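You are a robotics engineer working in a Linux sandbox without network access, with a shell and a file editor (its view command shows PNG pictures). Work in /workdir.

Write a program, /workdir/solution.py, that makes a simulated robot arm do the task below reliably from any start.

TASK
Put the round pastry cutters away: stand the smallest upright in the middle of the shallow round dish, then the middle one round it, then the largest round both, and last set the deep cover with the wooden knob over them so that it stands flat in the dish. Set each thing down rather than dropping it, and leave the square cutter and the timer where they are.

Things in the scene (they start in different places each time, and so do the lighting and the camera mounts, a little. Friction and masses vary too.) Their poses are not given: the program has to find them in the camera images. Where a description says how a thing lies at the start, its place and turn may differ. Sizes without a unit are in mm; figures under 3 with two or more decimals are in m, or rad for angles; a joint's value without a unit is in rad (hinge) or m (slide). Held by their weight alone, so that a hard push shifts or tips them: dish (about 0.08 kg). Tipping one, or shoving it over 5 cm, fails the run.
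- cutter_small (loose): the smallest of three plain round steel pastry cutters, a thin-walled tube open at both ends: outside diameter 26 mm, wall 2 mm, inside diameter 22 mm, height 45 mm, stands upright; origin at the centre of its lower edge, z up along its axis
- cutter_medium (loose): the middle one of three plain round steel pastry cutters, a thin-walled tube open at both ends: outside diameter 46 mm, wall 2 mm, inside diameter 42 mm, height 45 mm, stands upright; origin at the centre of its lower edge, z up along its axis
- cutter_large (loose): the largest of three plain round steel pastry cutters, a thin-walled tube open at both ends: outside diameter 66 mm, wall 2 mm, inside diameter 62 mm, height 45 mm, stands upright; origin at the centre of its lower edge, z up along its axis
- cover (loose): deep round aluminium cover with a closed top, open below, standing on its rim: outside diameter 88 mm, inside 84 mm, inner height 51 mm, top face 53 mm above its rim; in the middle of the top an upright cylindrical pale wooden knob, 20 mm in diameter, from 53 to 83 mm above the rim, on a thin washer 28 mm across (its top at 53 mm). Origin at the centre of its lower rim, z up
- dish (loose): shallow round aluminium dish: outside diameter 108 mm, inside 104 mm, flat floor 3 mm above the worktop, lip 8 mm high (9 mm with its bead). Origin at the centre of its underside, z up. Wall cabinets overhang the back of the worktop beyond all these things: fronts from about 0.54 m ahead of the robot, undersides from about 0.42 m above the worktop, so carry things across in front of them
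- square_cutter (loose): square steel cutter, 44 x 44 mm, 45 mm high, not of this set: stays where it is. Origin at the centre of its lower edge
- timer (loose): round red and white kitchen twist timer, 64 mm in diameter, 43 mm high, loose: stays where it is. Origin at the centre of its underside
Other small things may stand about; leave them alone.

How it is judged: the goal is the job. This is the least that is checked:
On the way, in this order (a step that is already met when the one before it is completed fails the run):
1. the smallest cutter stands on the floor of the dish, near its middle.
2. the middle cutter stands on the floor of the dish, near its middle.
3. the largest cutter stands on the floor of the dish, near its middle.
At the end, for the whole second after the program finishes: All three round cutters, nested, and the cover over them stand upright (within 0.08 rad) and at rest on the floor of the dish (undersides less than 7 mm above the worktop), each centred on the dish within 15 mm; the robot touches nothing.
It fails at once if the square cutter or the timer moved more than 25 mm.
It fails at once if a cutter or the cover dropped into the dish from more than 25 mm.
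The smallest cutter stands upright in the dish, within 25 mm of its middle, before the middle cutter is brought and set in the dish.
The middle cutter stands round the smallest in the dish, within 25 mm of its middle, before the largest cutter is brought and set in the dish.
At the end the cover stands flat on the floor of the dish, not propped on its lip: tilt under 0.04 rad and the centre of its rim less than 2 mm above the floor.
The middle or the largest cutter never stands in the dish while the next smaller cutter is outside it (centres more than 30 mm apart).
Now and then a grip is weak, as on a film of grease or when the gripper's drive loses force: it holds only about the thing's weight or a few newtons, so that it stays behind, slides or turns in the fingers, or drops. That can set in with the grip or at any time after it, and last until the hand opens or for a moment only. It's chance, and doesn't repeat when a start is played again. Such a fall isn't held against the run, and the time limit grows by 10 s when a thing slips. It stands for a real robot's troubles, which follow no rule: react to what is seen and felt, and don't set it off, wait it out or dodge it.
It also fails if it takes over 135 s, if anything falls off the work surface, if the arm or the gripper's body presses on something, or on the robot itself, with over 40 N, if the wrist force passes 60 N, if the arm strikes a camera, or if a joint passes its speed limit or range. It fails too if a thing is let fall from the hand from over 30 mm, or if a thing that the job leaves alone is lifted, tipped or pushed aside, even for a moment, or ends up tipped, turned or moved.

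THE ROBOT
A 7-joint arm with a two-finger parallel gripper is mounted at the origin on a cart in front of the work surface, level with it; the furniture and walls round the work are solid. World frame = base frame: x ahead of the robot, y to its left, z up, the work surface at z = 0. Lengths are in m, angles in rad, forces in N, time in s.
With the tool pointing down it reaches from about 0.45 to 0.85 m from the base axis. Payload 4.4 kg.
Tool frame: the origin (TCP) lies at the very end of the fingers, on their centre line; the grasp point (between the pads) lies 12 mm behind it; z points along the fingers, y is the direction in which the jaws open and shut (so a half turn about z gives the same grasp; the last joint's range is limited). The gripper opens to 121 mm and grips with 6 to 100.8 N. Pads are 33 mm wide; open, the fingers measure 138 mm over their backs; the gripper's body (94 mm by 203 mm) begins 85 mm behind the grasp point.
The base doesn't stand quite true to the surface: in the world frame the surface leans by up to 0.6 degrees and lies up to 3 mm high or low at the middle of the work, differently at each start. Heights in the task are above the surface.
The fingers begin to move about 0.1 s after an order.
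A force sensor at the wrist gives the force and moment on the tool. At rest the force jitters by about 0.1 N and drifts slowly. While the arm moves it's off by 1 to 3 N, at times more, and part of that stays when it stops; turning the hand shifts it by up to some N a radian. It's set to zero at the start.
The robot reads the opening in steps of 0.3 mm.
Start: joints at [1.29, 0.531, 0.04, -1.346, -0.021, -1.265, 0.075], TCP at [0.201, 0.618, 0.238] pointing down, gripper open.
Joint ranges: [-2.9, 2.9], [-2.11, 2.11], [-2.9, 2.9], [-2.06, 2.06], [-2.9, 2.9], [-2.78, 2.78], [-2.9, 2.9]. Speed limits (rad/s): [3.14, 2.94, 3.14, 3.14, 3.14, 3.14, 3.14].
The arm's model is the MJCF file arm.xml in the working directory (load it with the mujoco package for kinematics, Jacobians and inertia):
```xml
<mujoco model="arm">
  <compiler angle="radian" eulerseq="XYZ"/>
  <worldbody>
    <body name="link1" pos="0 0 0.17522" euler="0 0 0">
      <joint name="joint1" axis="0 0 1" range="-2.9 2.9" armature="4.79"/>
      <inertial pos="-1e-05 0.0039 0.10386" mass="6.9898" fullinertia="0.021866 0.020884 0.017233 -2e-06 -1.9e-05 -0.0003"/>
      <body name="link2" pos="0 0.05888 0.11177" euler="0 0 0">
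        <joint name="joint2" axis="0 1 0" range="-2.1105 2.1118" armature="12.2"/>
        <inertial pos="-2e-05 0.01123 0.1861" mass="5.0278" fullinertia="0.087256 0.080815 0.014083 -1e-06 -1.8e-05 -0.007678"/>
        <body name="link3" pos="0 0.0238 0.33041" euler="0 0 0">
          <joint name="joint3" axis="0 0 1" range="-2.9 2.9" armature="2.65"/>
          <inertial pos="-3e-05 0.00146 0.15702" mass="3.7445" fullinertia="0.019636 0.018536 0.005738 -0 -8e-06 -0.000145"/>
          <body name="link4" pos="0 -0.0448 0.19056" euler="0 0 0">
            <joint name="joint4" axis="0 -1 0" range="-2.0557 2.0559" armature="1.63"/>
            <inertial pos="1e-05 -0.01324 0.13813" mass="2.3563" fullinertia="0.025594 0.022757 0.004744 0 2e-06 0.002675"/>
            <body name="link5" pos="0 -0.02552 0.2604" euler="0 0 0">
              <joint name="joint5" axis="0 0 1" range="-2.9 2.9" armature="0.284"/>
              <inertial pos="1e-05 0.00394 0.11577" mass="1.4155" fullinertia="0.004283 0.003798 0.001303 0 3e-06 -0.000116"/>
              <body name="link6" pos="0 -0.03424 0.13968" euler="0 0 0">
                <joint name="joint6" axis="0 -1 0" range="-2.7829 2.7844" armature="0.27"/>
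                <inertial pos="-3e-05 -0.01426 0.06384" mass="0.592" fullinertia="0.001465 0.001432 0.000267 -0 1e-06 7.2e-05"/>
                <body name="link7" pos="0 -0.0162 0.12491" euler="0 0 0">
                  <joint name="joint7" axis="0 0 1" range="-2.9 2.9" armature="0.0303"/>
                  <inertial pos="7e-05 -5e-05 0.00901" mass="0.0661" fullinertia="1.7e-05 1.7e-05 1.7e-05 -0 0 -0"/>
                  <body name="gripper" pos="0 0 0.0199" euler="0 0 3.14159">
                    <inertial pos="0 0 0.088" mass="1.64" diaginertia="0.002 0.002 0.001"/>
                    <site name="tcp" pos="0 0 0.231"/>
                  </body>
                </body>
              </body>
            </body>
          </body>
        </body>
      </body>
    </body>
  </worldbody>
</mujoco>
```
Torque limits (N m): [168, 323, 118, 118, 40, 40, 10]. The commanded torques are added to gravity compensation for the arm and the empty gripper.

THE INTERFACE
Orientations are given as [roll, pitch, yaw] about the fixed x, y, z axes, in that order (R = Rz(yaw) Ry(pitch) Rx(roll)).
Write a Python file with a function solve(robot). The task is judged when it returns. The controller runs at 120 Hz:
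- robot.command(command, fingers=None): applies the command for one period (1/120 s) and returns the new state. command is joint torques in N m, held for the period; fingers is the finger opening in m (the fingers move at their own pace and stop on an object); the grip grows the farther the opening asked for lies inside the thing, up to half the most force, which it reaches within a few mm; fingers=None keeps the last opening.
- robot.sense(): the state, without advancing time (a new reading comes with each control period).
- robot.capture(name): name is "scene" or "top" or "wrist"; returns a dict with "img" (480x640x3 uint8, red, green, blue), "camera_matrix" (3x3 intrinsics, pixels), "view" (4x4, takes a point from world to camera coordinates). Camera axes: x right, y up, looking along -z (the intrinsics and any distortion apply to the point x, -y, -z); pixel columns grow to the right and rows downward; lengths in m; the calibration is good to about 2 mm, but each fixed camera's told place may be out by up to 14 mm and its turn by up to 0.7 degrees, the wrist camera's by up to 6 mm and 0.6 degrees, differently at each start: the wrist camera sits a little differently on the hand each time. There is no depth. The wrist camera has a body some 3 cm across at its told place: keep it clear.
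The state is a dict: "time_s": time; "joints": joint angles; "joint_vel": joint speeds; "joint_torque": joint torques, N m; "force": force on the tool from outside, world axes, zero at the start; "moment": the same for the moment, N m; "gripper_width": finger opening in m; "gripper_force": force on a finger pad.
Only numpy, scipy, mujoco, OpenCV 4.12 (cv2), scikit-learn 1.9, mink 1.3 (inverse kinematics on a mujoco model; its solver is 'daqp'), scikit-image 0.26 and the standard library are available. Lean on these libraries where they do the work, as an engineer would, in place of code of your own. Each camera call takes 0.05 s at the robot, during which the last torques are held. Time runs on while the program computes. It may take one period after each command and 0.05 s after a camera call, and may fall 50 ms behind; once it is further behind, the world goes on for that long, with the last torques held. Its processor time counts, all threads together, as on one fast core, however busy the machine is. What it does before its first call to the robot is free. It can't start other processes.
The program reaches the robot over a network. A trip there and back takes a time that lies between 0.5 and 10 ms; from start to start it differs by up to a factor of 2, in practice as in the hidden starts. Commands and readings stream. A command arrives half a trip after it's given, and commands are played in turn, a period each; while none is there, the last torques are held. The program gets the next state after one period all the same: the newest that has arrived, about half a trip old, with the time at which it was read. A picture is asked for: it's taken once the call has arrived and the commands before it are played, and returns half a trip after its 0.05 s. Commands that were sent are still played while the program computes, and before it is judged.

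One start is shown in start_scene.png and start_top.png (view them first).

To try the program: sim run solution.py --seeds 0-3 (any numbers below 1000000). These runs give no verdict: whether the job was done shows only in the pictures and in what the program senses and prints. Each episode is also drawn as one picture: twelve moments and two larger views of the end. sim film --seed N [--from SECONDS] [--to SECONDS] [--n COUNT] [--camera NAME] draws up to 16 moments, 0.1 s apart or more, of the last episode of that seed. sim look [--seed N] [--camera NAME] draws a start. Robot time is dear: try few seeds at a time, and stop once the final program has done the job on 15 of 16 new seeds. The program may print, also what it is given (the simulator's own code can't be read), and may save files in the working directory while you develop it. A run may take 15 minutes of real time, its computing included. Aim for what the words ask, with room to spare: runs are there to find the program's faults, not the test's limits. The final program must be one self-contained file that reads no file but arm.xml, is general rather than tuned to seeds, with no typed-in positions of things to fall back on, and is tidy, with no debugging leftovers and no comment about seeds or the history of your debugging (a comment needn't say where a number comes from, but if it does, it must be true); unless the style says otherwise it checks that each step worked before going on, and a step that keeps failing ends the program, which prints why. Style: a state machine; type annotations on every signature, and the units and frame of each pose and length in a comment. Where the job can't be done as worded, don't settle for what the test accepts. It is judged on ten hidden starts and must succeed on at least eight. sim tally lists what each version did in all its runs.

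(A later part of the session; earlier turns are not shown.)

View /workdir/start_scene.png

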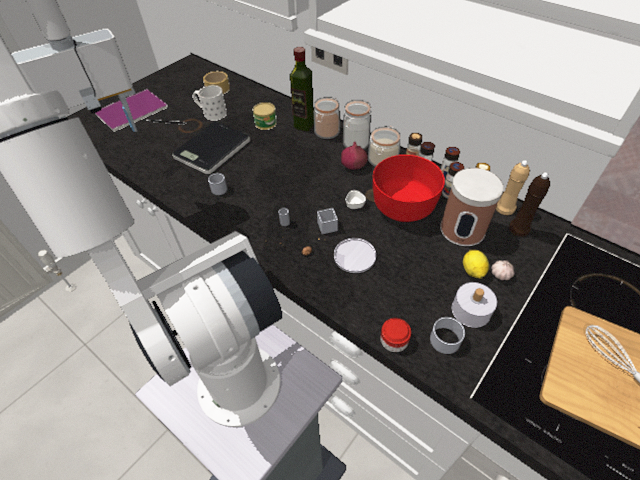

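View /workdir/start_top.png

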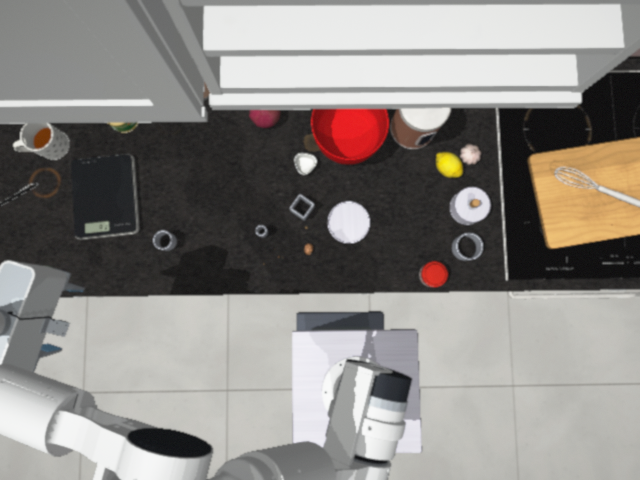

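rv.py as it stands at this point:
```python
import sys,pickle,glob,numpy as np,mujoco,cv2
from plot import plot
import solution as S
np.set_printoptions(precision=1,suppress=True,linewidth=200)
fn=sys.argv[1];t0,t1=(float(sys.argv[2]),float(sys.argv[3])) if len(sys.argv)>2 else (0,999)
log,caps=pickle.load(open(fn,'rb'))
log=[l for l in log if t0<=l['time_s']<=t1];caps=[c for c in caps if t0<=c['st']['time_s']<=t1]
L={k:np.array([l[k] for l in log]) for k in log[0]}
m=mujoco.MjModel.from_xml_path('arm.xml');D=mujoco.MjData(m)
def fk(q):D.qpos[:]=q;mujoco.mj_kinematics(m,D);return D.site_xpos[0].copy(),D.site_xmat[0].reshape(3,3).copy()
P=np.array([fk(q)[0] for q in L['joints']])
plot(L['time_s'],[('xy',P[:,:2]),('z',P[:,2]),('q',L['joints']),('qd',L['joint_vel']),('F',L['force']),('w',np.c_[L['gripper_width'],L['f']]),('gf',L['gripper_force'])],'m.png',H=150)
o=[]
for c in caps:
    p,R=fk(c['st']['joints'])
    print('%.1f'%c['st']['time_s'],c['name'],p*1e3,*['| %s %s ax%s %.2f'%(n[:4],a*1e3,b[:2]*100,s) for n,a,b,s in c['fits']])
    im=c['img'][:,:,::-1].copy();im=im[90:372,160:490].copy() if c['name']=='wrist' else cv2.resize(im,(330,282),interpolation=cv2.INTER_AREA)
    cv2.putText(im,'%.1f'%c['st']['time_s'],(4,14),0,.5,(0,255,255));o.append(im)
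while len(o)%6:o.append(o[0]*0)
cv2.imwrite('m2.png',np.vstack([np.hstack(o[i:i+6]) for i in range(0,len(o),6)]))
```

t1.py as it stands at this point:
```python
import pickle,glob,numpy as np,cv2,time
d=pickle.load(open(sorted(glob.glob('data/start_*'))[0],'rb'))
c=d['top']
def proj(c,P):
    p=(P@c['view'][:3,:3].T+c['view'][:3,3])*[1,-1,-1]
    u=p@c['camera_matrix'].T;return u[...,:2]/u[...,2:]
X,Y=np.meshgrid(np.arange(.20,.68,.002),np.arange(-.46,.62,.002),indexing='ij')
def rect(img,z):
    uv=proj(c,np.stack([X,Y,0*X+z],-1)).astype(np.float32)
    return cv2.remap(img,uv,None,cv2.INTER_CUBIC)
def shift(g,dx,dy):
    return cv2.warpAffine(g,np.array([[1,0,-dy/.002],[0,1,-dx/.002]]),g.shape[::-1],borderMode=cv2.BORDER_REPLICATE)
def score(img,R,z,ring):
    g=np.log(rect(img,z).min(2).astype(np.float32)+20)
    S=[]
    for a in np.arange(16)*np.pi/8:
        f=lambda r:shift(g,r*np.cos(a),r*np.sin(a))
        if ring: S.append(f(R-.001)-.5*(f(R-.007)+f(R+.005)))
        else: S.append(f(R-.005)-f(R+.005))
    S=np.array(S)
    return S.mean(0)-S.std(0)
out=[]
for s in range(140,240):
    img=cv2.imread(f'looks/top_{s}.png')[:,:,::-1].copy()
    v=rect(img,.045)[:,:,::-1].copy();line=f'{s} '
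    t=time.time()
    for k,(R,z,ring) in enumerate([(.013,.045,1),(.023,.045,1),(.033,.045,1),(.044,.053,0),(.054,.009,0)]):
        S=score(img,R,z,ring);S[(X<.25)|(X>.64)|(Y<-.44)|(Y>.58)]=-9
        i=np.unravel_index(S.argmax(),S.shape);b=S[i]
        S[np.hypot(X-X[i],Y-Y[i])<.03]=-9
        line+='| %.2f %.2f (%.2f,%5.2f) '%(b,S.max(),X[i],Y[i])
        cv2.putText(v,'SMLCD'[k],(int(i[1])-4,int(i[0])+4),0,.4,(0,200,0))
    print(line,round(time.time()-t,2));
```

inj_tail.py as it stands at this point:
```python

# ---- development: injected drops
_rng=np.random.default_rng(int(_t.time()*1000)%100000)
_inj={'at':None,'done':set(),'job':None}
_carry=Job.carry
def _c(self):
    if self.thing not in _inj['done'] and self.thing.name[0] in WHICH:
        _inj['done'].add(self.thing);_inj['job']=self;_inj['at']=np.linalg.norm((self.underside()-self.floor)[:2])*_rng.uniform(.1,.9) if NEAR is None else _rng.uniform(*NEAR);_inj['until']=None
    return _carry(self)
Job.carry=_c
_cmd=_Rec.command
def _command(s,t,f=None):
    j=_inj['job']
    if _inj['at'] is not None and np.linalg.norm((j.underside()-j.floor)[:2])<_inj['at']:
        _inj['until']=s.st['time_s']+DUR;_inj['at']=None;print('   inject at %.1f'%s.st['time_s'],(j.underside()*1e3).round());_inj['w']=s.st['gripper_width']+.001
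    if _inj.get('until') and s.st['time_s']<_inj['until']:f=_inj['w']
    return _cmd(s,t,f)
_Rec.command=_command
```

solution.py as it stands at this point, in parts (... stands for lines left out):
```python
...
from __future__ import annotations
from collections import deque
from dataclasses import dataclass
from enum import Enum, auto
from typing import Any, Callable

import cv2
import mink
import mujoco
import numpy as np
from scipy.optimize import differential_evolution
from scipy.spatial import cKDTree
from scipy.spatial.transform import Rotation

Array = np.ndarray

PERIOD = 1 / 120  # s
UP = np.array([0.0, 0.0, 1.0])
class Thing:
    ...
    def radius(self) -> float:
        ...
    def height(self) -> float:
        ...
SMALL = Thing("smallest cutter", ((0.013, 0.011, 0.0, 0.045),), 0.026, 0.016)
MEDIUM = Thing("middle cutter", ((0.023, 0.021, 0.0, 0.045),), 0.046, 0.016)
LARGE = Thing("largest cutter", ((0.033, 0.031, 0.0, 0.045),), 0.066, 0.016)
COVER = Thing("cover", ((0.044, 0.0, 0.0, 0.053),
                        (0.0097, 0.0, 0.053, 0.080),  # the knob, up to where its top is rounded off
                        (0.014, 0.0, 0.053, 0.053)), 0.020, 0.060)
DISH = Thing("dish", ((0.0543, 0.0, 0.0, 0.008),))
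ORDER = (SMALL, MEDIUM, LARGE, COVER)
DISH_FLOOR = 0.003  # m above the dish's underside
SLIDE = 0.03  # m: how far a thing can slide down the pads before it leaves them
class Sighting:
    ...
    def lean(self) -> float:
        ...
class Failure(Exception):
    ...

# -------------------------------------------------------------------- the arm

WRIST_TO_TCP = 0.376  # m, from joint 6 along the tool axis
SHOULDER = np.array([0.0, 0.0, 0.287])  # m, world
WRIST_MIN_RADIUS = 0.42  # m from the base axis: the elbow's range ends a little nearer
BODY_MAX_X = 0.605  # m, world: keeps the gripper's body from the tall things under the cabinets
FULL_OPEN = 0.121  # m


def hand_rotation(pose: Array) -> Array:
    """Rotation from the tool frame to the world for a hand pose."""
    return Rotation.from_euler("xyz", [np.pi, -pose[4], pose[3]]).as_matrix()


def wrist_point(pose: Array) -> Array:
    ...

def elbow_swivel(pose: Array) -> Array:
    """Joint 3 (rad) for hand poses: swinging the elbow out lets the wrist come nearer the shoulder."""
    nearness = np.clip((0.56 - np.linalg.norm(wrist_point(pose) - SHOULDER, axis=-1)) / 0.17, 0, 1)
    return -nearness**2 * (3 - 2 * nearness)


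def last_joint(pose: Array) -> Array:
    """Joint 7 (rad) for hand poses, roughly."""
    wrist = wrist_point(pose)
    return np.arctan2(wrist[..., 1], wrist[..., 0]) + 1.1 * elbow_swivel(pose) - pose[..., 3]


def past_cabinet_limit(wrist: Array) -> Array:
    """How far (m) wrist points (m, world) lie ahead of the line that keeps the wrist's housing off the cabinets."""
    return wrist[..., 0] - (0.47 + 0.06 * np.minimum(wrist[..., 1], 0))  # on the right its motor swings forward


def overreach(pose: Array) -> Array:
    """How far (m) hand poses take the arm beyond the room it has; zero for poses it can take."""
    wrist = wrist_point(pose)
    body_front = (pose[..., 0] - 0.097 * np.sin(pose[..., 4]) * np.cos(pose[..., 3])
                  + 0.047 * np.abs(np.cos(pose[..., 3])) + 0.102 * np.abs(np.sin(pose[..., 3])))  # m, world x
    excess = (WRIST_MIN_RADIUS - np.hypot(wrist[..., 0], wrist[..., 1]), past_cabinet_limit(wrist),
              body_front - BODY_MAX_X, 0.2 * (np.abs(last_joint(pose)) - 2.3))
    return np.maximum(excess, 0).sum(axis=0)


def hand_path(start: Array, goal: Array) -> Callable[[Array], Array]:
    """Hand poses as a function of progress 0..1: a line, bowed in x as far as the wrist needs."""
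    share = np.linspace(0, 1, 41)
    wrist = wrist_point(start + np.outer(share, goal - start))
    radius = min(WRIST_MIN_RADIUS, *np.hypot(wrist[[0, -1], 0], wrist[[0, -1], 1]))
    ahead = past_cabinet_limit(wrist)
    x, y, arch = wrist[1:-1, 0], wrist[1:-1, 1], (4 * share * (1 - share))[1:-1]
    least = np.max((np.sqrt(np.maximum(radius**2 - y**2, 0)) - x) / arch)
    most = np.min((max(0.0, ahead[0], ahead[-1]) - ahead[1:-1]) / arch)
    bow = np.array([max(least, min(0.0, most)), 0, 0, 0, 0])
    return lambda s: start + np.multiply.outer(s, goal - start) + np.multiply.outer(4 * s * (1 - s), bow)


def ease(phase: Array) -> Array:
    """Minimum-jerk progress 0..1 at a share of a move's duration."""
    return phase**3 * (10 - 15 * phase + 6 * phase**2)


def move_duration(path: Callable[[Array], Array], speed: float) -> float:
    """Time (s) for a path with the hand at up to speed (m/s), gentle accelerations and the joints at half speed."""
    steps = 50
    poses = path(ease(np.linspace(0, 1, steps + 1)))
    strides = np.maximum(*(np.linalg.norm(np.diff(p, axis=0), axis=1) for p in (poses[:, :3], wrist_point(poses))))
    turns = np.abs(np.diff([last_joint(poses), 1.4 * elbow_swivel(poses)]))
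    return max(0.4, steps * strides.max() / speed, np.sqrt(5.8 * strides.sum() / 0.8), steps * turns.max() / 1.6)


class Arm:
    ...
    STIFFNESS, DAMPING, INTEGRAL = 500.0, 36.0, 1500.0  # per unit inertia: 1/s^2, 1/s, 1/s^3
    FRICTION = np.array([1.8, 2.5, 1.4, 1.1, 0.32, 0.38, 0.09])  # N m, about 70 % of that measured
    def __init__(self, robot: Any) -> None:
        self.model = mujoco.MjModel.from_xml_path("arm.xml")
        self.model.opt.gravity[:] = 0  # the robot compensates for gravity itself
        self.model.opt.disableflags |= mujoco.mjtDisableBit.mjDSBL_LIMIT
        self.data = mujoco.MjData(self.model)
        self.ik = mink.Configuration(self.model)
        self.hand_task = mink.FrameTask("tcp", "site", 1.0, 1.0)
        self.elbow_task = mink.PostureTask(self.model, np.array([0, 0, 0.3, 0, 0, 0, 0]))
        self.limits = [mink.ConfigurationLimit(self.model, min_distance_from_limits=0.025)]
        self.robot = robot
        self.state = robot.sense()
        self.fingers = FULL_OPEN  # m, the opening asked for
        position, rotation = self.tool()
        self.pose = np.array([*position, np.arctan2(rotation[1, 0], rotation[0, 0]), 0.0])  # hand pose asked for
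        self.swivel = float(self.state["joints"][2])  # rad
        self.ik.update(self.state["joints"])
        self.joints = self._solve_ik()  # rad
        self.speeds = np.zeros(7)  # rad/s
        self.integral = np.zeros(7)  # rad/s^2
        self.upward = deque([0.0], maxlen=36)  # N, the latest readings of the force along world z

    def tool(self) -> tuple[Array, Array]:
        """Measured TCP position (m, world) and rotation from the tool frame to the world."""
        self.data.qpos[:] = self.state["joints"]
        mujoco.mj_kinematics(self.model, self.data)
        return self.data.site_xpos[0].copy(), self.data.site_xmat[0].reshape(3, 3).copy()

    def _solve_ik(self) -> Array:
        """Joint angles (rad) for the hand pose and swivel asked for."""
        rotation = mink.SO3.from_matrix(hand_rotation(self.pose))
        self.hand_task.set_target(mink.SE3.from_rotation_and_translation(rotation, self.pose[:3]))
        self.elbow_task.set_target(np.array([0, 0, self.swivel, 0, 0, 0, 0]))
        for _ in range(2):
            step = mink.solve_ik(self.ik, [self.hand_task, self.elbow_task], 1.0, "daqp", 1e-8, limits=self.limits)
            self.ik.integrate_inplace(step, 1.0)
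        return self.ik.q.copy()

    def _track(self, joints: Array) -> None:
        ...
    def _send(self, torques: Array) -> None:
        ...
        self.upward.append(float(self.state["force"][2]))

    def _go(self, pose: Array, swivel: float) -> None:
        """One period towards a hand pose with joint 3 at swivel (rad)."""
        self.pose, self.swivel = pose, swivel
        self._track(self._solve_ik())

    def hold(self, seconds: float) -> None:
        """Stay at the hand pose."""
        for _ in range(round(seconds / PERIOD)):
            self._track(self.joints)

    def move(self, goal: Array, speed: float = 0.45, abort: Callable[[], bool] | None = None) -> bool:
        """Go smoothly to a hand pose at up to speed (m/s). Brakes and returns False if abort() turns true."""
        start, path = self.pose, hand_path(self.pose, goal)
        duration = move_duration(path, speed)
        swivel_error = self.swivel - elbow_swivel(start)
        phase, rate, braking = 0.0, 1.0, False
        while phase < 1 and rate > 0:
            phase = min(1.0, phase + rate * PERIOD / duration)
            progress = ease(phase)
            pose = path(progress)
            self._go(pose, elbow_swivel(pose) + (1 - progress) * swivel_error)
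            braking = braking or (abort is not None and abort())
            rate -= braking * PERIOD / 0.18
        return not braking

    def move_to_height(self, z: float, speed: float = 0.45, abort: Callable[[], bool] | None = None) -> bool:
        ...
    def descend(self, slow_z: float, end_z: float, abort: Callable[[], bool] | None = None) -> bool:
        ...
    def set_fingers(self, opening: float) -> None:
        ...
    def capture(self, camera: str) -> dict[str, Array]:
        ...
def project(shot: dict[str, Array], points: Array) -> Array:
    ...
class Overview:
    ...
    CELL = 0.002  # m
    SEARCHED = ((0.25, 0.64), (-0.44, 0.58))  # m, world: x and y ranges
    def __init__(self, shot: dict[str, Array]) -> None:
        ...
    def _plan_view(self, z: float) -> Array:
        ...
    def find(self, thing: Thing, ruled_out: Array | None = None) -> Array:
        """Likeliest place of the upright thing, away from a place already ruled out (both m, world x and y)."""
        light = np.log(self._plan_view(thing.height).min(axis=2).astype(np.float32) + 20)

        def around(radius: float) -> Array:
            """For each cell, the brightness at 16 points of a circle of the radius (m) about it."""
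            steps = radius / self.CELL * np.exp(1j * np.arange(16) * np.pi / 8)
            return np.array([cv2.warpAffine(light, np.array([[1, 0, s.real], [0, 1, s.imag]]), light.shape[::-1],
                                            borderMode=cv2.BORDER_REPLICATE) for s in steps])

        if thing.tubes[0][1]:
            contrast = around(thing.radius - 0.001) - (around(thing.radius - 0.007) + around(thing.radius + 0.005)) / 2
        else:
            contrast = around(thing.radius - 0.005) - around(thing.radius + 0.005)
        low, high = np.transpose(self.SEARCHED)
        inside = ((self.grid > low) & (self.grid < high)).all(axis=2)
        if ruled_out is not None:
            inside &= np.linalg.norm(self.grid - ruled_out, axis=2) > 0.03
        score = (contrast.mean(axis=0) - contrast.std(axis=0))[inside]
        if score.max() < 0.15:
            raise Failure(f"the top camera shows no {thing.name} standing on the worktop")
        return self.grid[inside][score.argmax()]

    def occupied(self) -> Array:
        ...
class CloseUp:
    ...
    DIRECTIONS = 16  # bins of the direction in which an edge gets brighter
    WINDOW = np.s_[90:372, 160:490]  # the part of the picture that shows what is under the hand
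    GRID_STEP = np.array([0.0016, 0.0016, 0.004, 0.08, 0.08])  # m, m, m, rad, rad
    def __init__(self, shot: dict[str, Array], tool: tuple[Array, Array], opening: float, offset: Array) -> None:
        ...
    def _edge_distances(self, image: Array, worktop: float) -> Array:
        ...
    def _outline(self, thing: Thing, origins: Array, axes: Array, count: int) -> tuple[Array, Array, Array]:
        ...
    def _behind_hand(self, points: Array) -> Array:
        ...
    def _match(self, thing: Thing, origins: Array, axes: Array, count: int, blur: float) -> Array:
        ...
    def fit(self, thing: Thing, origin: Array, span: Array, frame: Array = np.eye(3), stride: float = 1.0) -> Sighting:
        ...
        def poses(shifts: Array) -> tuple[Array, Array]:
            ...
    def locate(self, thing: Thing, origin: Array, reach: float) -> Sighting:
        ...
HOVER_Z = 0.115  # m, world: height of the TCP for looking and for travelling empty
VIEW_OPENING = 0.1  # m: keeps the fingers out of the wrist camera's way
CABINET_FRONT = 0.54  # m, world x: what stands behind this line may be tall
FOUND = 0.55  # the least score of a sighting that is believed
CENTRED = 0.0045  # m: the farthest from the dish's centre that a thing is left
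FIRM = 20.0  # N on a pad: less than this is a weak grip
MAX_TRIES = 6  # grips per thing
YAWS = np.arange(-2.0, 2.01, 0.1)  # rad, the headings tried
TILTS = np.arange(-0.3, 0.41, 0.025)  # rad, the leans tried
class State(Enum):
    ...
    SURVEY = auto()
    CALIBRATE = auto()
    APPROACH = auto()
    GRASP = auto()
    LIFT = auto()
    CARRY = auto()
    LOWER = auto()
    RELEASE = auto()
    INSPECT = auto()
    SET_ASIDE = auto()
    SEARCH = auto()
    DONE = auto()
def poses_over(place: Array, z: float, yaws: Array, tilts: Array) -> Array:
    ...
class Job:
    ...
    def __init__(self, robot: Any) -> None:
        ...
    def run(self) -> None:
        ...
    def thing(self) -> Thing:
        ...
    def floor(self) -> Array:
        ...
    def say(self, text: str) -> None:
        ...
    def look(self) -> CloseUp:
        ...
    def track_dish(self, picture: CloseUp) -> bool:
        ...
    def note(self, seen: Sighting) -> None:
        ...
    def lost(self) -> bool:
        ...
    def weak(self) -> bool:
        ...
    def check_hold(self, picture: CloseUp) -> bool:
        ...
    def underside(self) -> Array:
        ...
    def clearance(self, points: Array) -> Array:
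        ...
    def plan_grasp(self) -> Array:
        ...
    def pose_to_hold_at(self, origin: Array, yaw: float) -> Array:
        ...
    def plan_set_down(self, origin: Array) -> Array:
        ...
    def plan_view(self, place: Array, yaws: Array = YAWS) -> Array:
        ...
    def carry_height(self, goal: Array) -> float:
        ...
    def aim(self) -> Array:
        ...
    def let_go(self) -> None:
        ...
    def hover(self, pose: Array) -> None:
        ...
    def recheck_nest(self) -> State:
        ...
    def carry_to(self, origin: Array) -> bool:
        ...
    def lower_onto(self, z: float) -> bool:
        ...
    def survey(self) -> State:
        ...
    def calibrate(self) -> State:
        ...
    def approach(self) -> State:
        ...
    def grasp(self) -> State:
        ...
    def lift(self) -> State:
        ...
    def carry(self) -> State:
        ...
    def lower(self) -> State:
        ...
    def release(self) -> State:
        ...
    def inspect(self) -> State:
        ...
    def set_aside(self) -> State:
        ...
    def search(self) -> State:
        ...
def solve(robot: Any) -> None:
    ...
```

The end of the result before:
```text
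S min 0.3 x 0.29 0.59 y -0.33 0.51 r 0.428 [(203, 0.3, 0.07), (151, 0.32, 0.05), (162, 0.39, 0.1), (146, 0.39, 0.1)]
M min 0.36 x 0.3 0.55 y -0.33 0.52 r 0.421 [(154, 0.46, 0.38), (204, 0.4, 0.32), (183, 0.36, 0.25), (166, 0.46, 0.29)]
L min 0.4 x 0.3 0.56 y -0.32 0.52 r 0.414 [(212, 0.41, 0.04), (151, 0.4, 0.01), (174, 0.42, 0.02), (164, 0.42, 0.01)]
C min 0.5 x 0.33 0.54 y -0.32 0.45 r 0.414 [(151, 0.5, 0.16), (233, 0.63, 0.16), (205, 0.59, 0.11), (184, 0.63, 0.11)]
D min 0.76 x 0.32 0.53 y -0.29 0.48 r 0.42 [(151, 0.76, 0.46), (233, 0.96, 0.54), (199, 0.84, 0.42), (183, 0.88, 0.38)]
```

```bash
cd /workdir; python - <<'E'
exec(open('ed.py').read())
between('def hand_path','def ease','''def hand_path(start: Array, goal: Array) -> Callable[[Array], Array]:
    """Hand poses as a function of progress 0..1. The wrist goes straight, but skirts the base where it must."""
    share = np.linspace(0, 1, 41)
    poses = start + np.outer(share, goal - start)
    wrist = wrist_point(poses)[:, :2]
    line = wrist[0] + np.outer(share, wrist[-1] - wrist[0])
    radius = min(WRIST_MIN_RADIUS, *np.linalg.norm(line[[0, -1]], axis=1))
    detour = np.maximum(np.sqrt(np.maximum(radius**2 - line[:, 1] ** 2, 0)) - line[:, 0], 0)
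    line[:, 0] += gaussian_filter1d(np.pad(detour, 12, "reflect", reflect_type="odd"), 2.5)[12:-12]
    poses[:, :2] += line - wrist
    return CubicSpline(share, poses)


''')
rep('from scipy.optimize','from scipy.interpolate import CubicSpline\nfrom scipy.ndimage import gaussian_filter1d\nfrom scipy.optimize')
rep('> 4.5:','> CONTACT:')
rep('FULL_OPEN = 0.121  # m\n','FULL_OPEN = 0.121  # m\nCONTACT = 5.5  # N: a rise of the upward force by this much ends a descent\n')
save()
E
OMP_NUM_THREADS=1 python st.py
for v in "16 1.0" "24 1.5" "24 2.0"; do set -- $v; sed -e "s/np.arange(16)\*np.pi\/8/np.arange($1)*2*np.pi\/$1/" -e "s/S.mean(0)-S.std(0)/S.mean(0)-$2*S.std(0)/" -e 's/range(140,240)/range(100,240)/' t1.py > t2_$2.py; python t2_$2.py > t2_$2.txt & done; wait; python - <<'E'
import re,numpy as np
for f in ['1.0','1.5','2.0']:
  r=np.array([[float(x) for x in re.findall(r'-?\d+\.?\d*',l)] for l in open(f't2_{f}.txt')]);print(f)
  for k in range(5):
    a=r[:,1+4*k:5+4*k];i=np.argsort(a[:,0]-a[:,1])[:4];print(' ','SMLCD'[k],'min',a[:,0].min(),'maxfalse',a[:,1].max(),[(int(r[j,0]),*a[j,:2].tolist()) for j in i])
E
```

```text
seed overreach ikerr speed q4 q6 q7 q5 capx tcpx tcpxmin
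[ 0.     0.     0.     1.466 -2.031 -0.685  0.927  0.268  0.504  0.453  0.201]
[59.5    0.001  0.     1.712 -1.999 -0.458  1.608  0.853  0.553  0.542  0.201]
[119.      0.009   0.008   2.683  -1.952  -0.255   2.344   1.395   0.579   0.575   0.201]
1 [[112.      0.009   0.      1.775  -2.027  -0.495   1.559   0.75    0.569   0.532   0.201]
 [ 44.      0.008   0.      1.659  -1.985  -0.45    1.418   0.547   0.567   0.537   0.201]
 [ 63.      0.007   0.      1.702  -1.992  -0.388   1.622   1.103   0.55    0.572   0.201]]
2 [[104.      0.004   0.008   1.866  -2.031  -0.364   2.101   0.765   0.537   0.532   0.201]
 [ 37.      0.006   0.007   2.683  -2.031  -0.432   2.118   1.029   0.567   0.57    0.201]
 [ 73.      0.005   0.006   2.169  -2.031  -0.373   1.829   1.064   0.57    0.571   0.201]]
3 [[37.     0.006  0.007  2.683 -2.031 -0.432  2.118  1.029  0.567  0.57   0.201]
 [66.     0.002  0.002  2.448 -2.031 -0.351  1.713  0.952  0.538  0.555  0.201]
 [71.     0.005  0.001  2.291 -2.031 -0.469  1.767  0.822  0.561  0.555  0.201]]
5 [[99.     0.007  0.002  2.23  -2.031 -0.255  2.086  0.972  0.562  0.568  0.201]
 [64.     0.002  0.     2.143 -2.029 -0.27   1.715  1.186  0.512  0.571  0.201]
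 [54.     0.     0.     1.82  -1.994 -0.273  1.451  1.086  0.562  0.56   0.201]]
8 [[ 1.     0.     0.     1.921 -2.016 -0.464  1.495  1.026  0.579  0.561  0.201]
 [31.     0.006  0.     1.799 -1.993 -0.308  2.288  1.325  0.576  0.571  0.201]
 [50.     0.     0.     1.602 -2.019 -0.433  2.344  0.849  0.576  0.568  0.201]]
9 [[ 5.     0.     0.     1.602 -1.996 -0.371  1.652  0.462  0.522  0.575  0.201]
 [61.     0.     0.003  1.934 -2.031 -0.456  1.387  0.846  0.54   0.574  0.201]
 [82.     0.003  0.     1.927 -1.996 -0.364  1.973  1.395  0.569  0.574  0.201]]
1.0
  S min 0.3 maxfalse 0.15 [(203, 0.3, 0.07), (151, 0.32, 0.05), (162, 0.39, 0.1), (146, 0.39, 0.1)]
  M min 0.36 maxfalse 0.38 [(154, 0.46, 0.38), (204, 0.4, 0.32), (183, 0.36, 0.25), (166, 0.46, 0.29)]
  L min 0.31 maxfalse 0.04 [(138, 0.31, 0.01), (106, 0.35, 0.02), (212, 0.41, 0.04), (151, 0.4, 0.01)]
  C min 0.5 maxfalse 0.2 [(151, 0.5, 0.16), (111, 0.53, 0.09), (233, 0.63, 0.16), (205, 0.59, 0.11)]
  D min 0.76 maxfalse 0.62 [(151, 0.76, 0.46), (111, 1.02, 0.62), (233, 0.96, 0.54), (199, 0.84, 0.42)]
1.5
  S min 0.23 maxfalse 0.1 [(203, 0.23, 0.03), (151, 0.27, 0.02), (211, 0.33, 0.05), (183, 0.33, 0.04)]
  M min 0.29 maxfalse 0.24 [(183, 0.29, 0.16), (204, 0.32, 0.19), (111, 0.29, 0.15), (154, 0.4, 0.24)]
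  L min 0.26 maxfalse 0.01 [(106, 0.26, -0.0), (138, 0.28, -0.0), (151, 0.34, -0.0), (164, 0.34, -0.0)]
  C min 0.3 maxfalse 0.15 [(151, 0.3, 0.08), (111, 0.3, 0.04), (233, 0.43, 0.12), (205, 0.37, 0.03)]
  D min 0.72 maxfalse 0.47 [(151, 0.72, 0.25), (111, 0.94, 0.46), (199, 0.81, 0.3), (233, 0.91, 0.38)]
2.0
  S min 0.16 maxfalse 0.06 [(203, 0.16, 0.0), (151, 0.23, 0.01), (211, 0.3, 0.04), (183, 0.29, 0.02)]
  M min 0.2 maxfalse 0.18 [(111, 0.2, 0.12), (204, 0.26, 0.14), (192, 0.31, 0.16), (183, 0.23, 0.07)]
  L min 0.18 maxfalse -0.0 [(106, 0.18, -0.0), (138, 0.21, -0.0), (164, 0.25, -0.0), (101, 0.3, -0.0)]
  C min 0.08 maxfalse 0.11 [(151, 0.11, 0.04), (111, 0.08, 0.0), (233, 0.23, 0.09), (205, 0.17, -0.0)]
  D min 0.66 maxfalse 0.35 [(111, 0.88, 0.34), (199, 0.76, 0.2), (217, 0.66, 0.09), (151, 0.66, 0.07)]
```

```bash
cd /workdir; python - <<'E'
exec(open('ed.py').read())
rep('wrist[..., 0] - (0.47 + 0.06 * np.minimum(wrist[..., 1], 0))  # on the right its motor swings forward','wrist[..., 0] - np.minimum(0.47, 0.455 + 0.05 * wrist[..., 1])  # on the right its motor swings forward')
rep('''(0.56 - np.linalg.norm(wrist_point(pose) - SHOULDER, axis=-1)) / 0.17, 0, 1)
    return -nearness**2''','''(0.58 - np.linalg.norm(wrist_point(pose) - SHOULDER, axis=-1)) / 0.2, 0, 1)
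    return -1.05 * nearness**2''')
between('def move_duration','class Arm','')
between('def last_joint','def past_cabinet','')
rep('''    body_front = (''','''    last_joint = np.arctan2(wrist[..., 1], wrist[..., 0]) + 1.1 * elbow_swivel(pose) - pose[..., 3]  # rad, roughly
    body_front = (''')
rep('np.abs(last_joint(pose))','np.abs(last_joint)')
rep('self.joints = self._solve_ik()','self.joints = self._solve_ik(self.pose, self.swivel)')
between('    def _solve_ik','        for _ in range(2)','''    def _solve_ik(self, pose: Array, swivel: float) -> Array:
        """Joint angles (rad), near the last ones solved for, of a hand pose with joint 3 at swivel (rad)."""
        rotation = mink.SO3.from_matrix(hand_rotation(pose))
        self.hand_task.set_target(mink.SE3.from_rotation_and_translation(rotation, pose[:3]))
        self.elbow_task.set_target(np.array([0, 0, swivel, 0, 0, 0, 0]))
''')
rep('self._track(self._solve_ik())','self._track(self._solve_ik(pose, swivel))')
rep('''    def hold(self''','''    def _duration(self, path: Callable[[Array], Array], speed: float) -> float:
        """Time (s) for a path with the TCP at up to speed (m/s), gentle accelerations and the joints at half speed."""
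        steps = 30
        poses = path(ease(np.linspace(0, 1, steps + 1)))
        strides = np.linalg.norm(np.diff(poses[:, :3], axis=0), axis=1)
        turns = np.abs(np.diff([self._solve_ik(pose, elbow_swivel(pose)) for pose in poses], axis=0))
        self.ik.update(self.joints)
        return max(0.4, steps * strides.max() / speed, np.sqrt(7.2 * strides.sum()),
                   steps * turns.max() / 1.6, np.sqrt(turns.sum(axis=0).max()))

    def hold(self''')
rep('duration = move_duration(path, speed)','duration = self._duration(path, speed)')
rep('16 points of a circle','24 points of a circle');rep('np.arange(16) * np.pi / 8','np.arange(24) * np.pi / 12')
rep('(contrast.mean(axis=0) - contrast.std(axis=0))','(contrast.mean(axis=0) - 1.5 * contrast.std(axis=0))');rep('score.max() < 0.15','score.max() < 0.11')
save()
E
OMP_NUM_THREADS=1 python st.py
cat > cap.py <<'E'
import pickle,glob,numpy as np,mujoco,sys
m=mujoco.MjModel.from_xml_path('arm.xml');D=mujoco.MjData(m)
for fn in sorted(glob.glob('data/r_*'))[int(sys.argv[1]):]:
    log,_=pickle.load(open(fn,'rb'));C=[]
    for l in log[::4]:
        D.qpos[:]=l['joints'];mujoco.mj_kinematics(m,D);ax=-D.xaxis[5];o=D.xpos[6];cap=o+.105*ax
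        C.append([max(cap[0],o[0]-.035*ax[0])+.037*np.sqrt(1-ax[0]**2),*cap[1:]])
    C=np.array(C);Q=np.array([l['joints'] for l in log]);print(fn,C[C[:,0].argmax()].round(3),'q4',Q[:,3].min().round(3),'q6',Q[:,5].max().round(2))
E
python cap.py 0
```

```text
seed overreach ikerr speed q4 q6 q7 q5 capx tcpx tcpxmin
[ 0.     0.     0.     1.602 -2.031 -0.696  1.061  0.339  0.501  0.453  0.201]
[59.5    0.002  0.     1.606 -1.992 -0.477  1.662  0.943  0.555  0.542  0.201]
[119.      0.014   0.006   1.661  -1.931  -0.27    2.439   1.417   0.573   0.575   0.201]
1 [[  8.      0.014   0.      1.604  -1.987  -0.59    1.617   1.013   0.554   0.519   0.201]
 [ 27.      0.01    0.      1.608  -1.976  -0.607   1.638   0.892   0.564   0.495   0.201]
 [112.      0.009   0.      1.617  -2.015  -0.461   1.559   0.956   0.567   0.532   0.201]]
2 [[ 37.      0.005   0.006   1.607  -2.031  -0.422   2.116   1.035   0.561   0.57    0.201]
 [ 13.      0.006   0.005   1.604  -2.031  -0.448   1.468   1.221   0.56    0.571   0.201]
 [119.      0.006   0.004   1.608  -2.031  -0.381   2.142   0.917   0.559   0.569   0.201]]
3 [[75.     0.006  0.     1.661 -2.006 -0.433  1.982  0.821  0.547  0.556  0.201]
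 [76.     0.     0.     1.66  -1.983 -0.514  1.622  0.912  0.551  0.524  0.201]
 [82.     0.006  0.     1.644 -1.985 -0.392  1.981  1.417  0.567  0.574  0.201]]
5 [[99.     0.005  0.     1.604 -2.023 -0.27   2.214  1.009  0.567  0.568  0.201]
 [64.     0.002  0.     1.605 -2.011 -0.304  1.745  1.215  0.519  0.571  0.201]
 [20.     0.007  0.     1.603 -1.97  -0.305  1.887  0.942  0.556  0.571  0.201]]
8 [[ 31.      0.006   0.      1.611  -1.984  -0.347   2.297   1.34    0.573   0.571   0.201]
 [101.      0.      0.      1.605  -1.983  -0.526   1.913   1.127   0.572   0.56    0.201]
 [ 50.      0.      0.      1.612  -2.009  -0.49    2.344   1.07    0.572   0.568   0.201]]
9 [[ 5.     0.     0.     1.626 -1.985 -0.374  1.652  0.482  0.527  0.575  0.201]
 [61.     0.     0.     1.605 -2.026 -0.474  1.348  0.887  0.546  0.574  0.201]
 [82.     0.006  0.     1.644 -1.985 -0.392  1.981  1.417  0.567  0.574  0.201]]
data/r_179921741415.pkl [ 0.555 -0.145  0.393] q4 -1.989 q6 -0.56
data/r_179921742011.pkl [ 0.579 -0.049  0.399] q4 -1.992 q6 -0.42
data/r_179921760803.pkl [0.528 0.19  0.388] q4 -1.991 q6 -0.58
data/r_179921761478.pkl [0.549 0.02  0.442] q4 -2.011 q6 -0.56
data/r_179921762153.pkl [ 0.569 -0.029  0.394] q4 -1.992 q6 -0.48
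data/r_179921762571.pkl [ 0.555 -0.01   0.389] q4 -1.991 q6 -0.61
data/r_179921775478.pkl [ 0.562 -0.031  0.398] q4 -1.99 q6 -0.57
data/r_179921782072.pkl [ 0.574 -0.044  0.407] q4 -1.991 q6 -0.46
data/r_179921846741.pkl [ 0.551 -0.219  0.498] q4 -1.969 q6 -0.61
data/r_179921847879.pkl [ 0.551 -0.213  0.498] q4 -1.969 q6 -0.55
data/r_179921861058.pkl [0.569 0.006 0.398] q4 -1.988 q6 -0.5
```

```bash
cd /workdir; sed -i 's/np.array(\[0, 0, 0.3, 0, 0, 0, 0\])/np.array([0, 0, 0.01, 0, 0, 0, 0])/' solution.py; OMP_NUM_THREADS=1 python st.py | head -4; sed -i "s/s.st\['gripper_width'\]+.001/s.st['gripper_width']+.003/" inj_tail.py; (cat solution.py rec_tail.py; echo "WHICH='smlc';NEAR=None;DUR=.25"; cat inj_tail.py) > devi.py; sim run devi.py --seeds 5,6,7,8
```

```text
seed overreach ikerr speed q4 q6 q7 q5 capx tcpx tcpxmin
[ 0.     0.     0.     1.602 -2.031 -0.696  1.061  0.339  0.501  0.453  0.201]
[59.5    0.002  0.     1.606 -1.992 -0.477  1.658  0.943  0.555  0.542  0.201]
[119.      0.014   0.      1.695  -1.931  -0.27    2.439   1.417   0.573   0.575   0.201]
seed 5: ran (21.5 s, 4.21 s of it while the program computed)
  peaks (forces smoothed over 0.04 s; joint_speed as a share of its limit): {'wrist_N': 2.37, 'joint_speed': 0.51}
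  printed:
       inject at 11.8 [460. 212.  38.]
      12.1 s  the grip on the smallest cutter weakened on the way
      12.3 s  looking for the smallest cutter
      19.9 s  stopped: the top camera shows no smallest cutter standing on the worktop
    data/r_179922007267.pkl
seed 6: ran (26.02 s, 4.02 s of it while the program computed)
  peaks (forces smoothed over 0.04 s; joint_speed as a share of its limit): {'wrist_N': 1.72, 'joint_speed': 0.51}
  printed:
       inject at 17.0 [416. 259. 117.]
      17.3 s  the grip on the smallest cutter weakened on the way
      17.5 s  looking for the smallest cutter
      24.4 s  stopped: the top camera shows no smallest cutter standing on the worktop
    data/r_179922007319.pkl
seed 7: ran (23.47 s, 3.19 s of it while the program computed)
  peaks (forces smoothed over 0.04 s; joint_speed as a share of its limit): {'wrist_N': 2.46, 'joint_speed': 0.51}
  printed:
       inject at 12.8 [ 377. -190.   41.]
      13.1 s  the grip on the smallest cutter weakened on the way
      13.3 s  looking for the smallest cutter
      21.8 s  stopped: the top camera shows no smallest cutter standing on the worktop
    data/r_179922007093.pkl
seed 8: ran (29.23 s, 3.3 s of it while the program computed)
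  peaks (forces smoothed over 0.04 s; joint_speed as a share of its limit): {'wrist_N': 2.32, 'joint_speed': 0.51}
  printed:
      11.7 s  the grip on the smallest cutter failed as it was lifted
       inject at 20.7 [417. 280.  77.]
      21.0 s  the grip on the smallest cutter weakened on the way
      21.2 s  looking for the smallest cutter
      27.6 s  stopped: the top camera shows no smallest cutter standing on the worktop
    data/r_179922010696.pkl
seed 5 drawn, picture: /workdir/pics/film_17_5.png
seed 6 drawn, picture: /workdir/pics/film_17_6.png
seed 7 drawn, picture: /workdir/pics/film_17_7.png
seed 8 drawn, picture: /workdir/pics/film_17_8.png
4 run
```

```bash
cd /workdir; i=0; for f in 7267 7319 7093; do python rv.py data/r_17992200$f.pkl 7 30 | tail -4; cp m2.png a$i.png; i=$((i+1)); done;  python rv.py data/r_179922010696.pkl 7 30; python -c "
import cv2,numpy as np
cv2.imwrite('m2.png',np.vstack([cv2.imread(f) for f in ['a0.png','a1.png','a2.png','m2.png']]))"; sim film --seed 5 --from 11.7 --to 13.2 --n 16 --camera wrist
```

View /workdir/m2.png

View /workdir/m.png

```text
10.3 wrist [486.1 129.   21.5] | smal [485.6 128.9   3.9] ax[0.3 0. ] 0.88
12.3 wrist [448.4 258.1  56.1]
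14.4 wrist [448.4 257.9 145.1] | smal [436.5 298.3  -1.3] ax[0. 0.] 0.26 | smal [437.1 310.9  10.1] ax[  5.6 -31.3] 0.32 | smal [400.7 204.8  30. ] ax[  9.5 -16.6] 0.48
19.9 top [201.1 617.7 237.8]
14.7 wrist [413.2 340.5  31.2] | smal [412.4 340.   14.4] ax[ 1.5 -0.1] 0.82
17.5 wrist [418.2 226.7 133.6]
19.1 wrist [418.1 227.2 145. ] | smal [382.4 168.2   3. ] ax[0. 0.] 0.35 | smal [382.  175.7  -2.4] ax[ -8.  -21.5] 0.41 | smal [436.  170.6  69.8] ax[-56.  54.] 0.45
24.4 top [201.2 617.6 237.9]
11.9 wrist [ 359.1 -222.1   23.7] | smal [ 359.4 -221.9    8.8] ax[ 0.9 -0.1] 0.92
13.3 wrist [ 396.3 -144.5   55.3]
15.4 wrist [ 396.4 -144.7  145. ] | smal [454.1 -84.6  -0.4] ax[0. 0.] 0.40 | smal [451.5 -72.9   1.5] ax[  3.8 -23.7] 0.45 | smal [415.5 -88.   29.3] ax[-53.4 -26.5] 0.52
21.8 top [201.4 617.7 237.8]
8.1 wrist [416.9 381.9 115. ] | smal [414.4 379.8  -2.2] ax[0. 0.] 0.84
11.7 wrist [414.2 380.2  25.6] | smal [416.2 381.1   5.4] ax[ 2.6 -0.2] 0.67 | smal [413.3 380.9  -3.8] ax[ 0.9 -0.2] 0.84
15.3 wrist [414.3 379.7 115. ] | smal [413.9 380.1  -2.9] ax[0. 0.] 0.84
18.9 wrist [413.7 380.4  24.8] | smal [413.3 381.2   9.1] ax[ 1.4 -0.2] 0.83
21.2 wrist [418.7 235.1  92.5]
23.1 wrist [418.8 235.5 145. ] | smal [434.1 199.5   0.4] ax[0. 0.] 0.30 | smal [426.9 188.1  -3.3] ax[13.4 24.1] 0.40 | smal [428.6 197.8   0.8] ax[-35.9 -45.3] 0.56
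27.6 top [201.2 617.6 237.9]
picture: /workdir/pics/part_0_5.png
```

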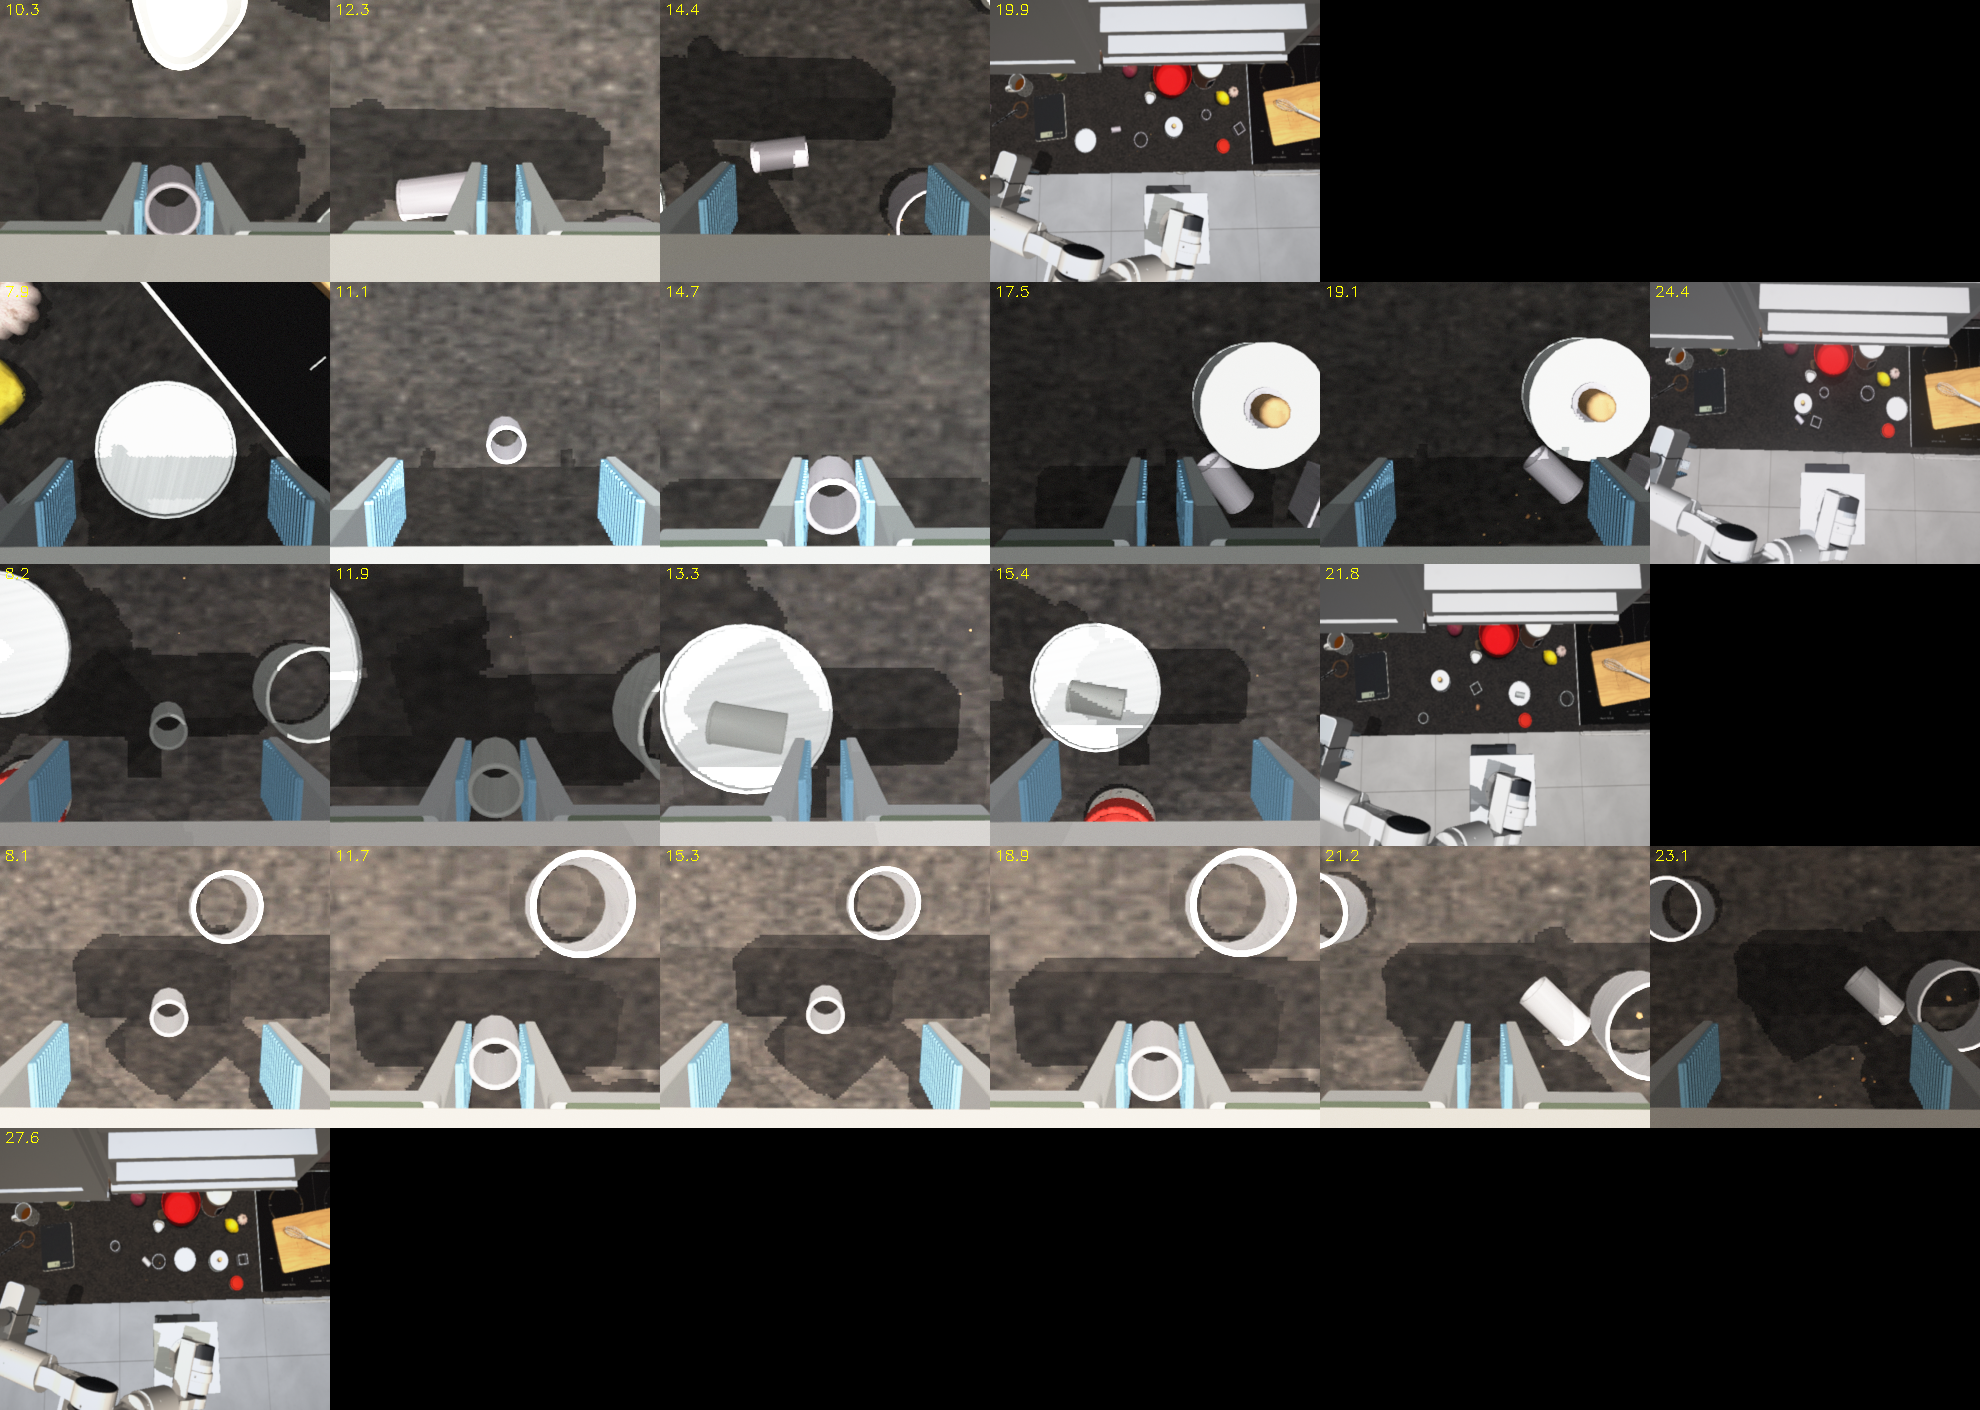

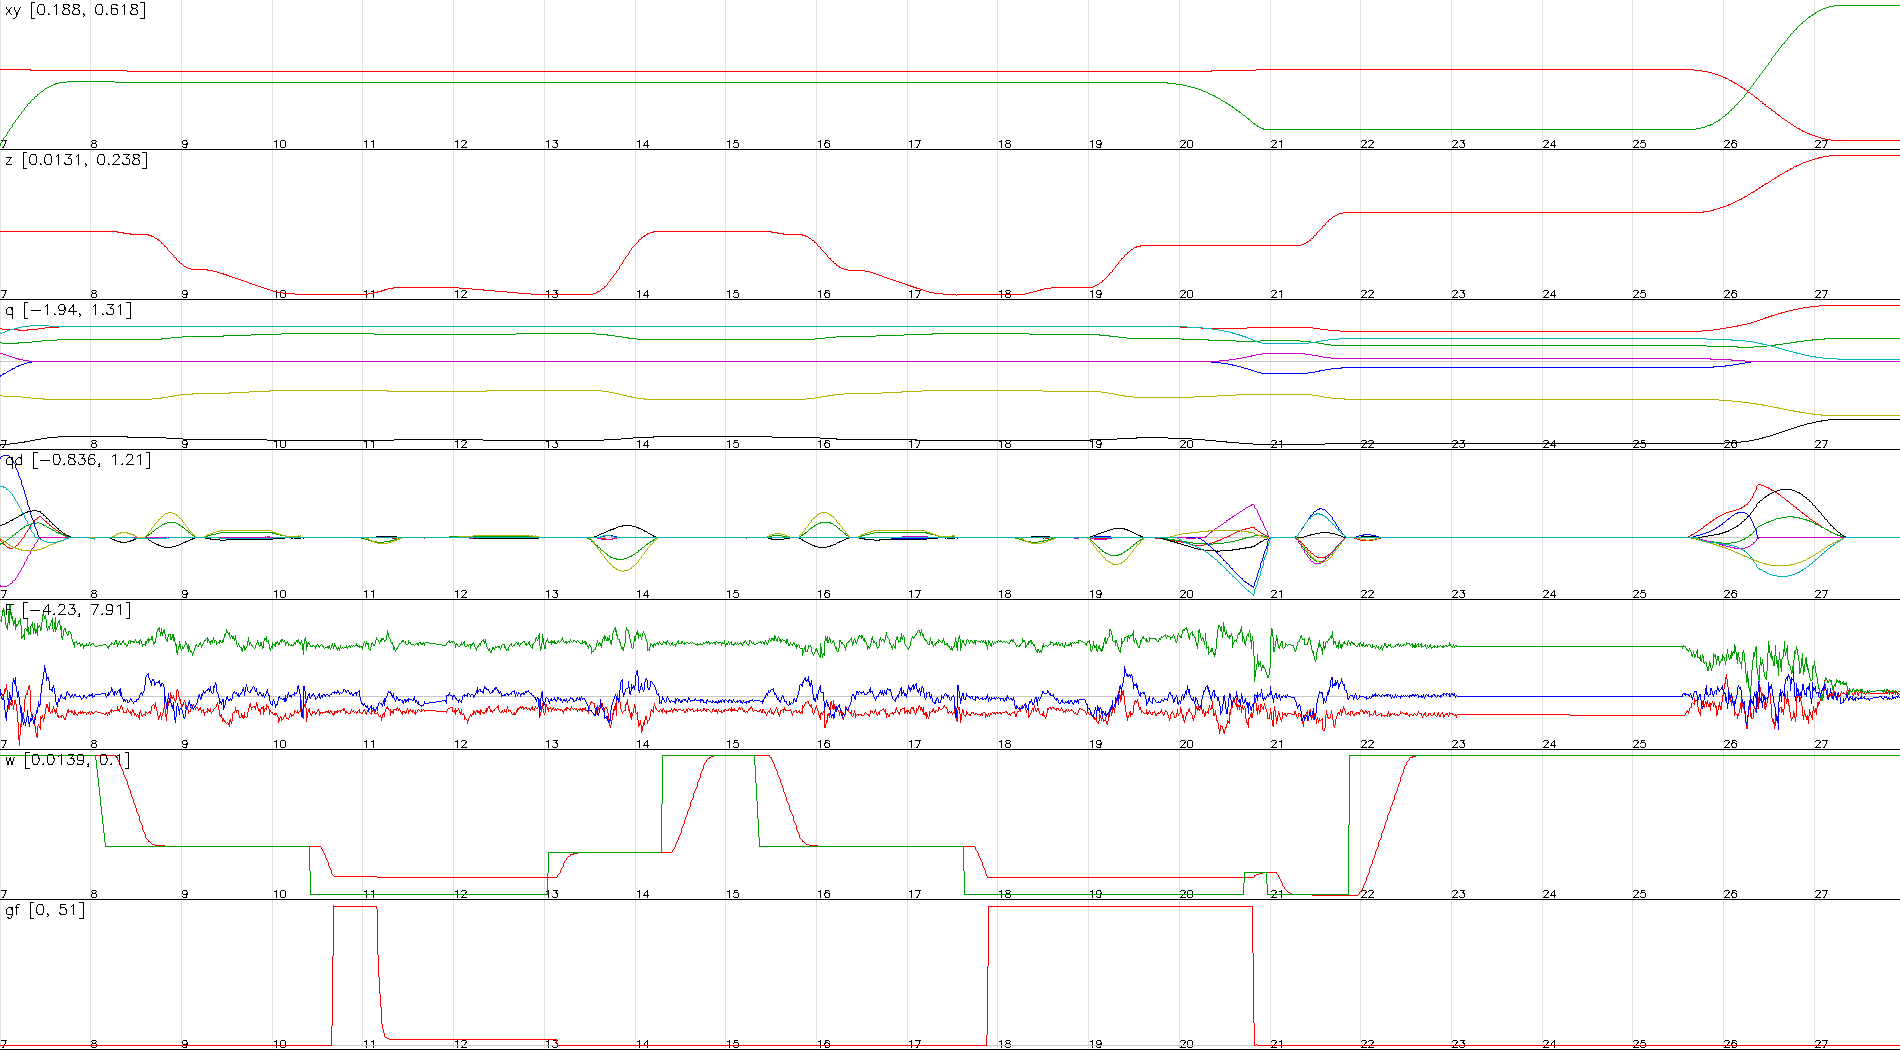

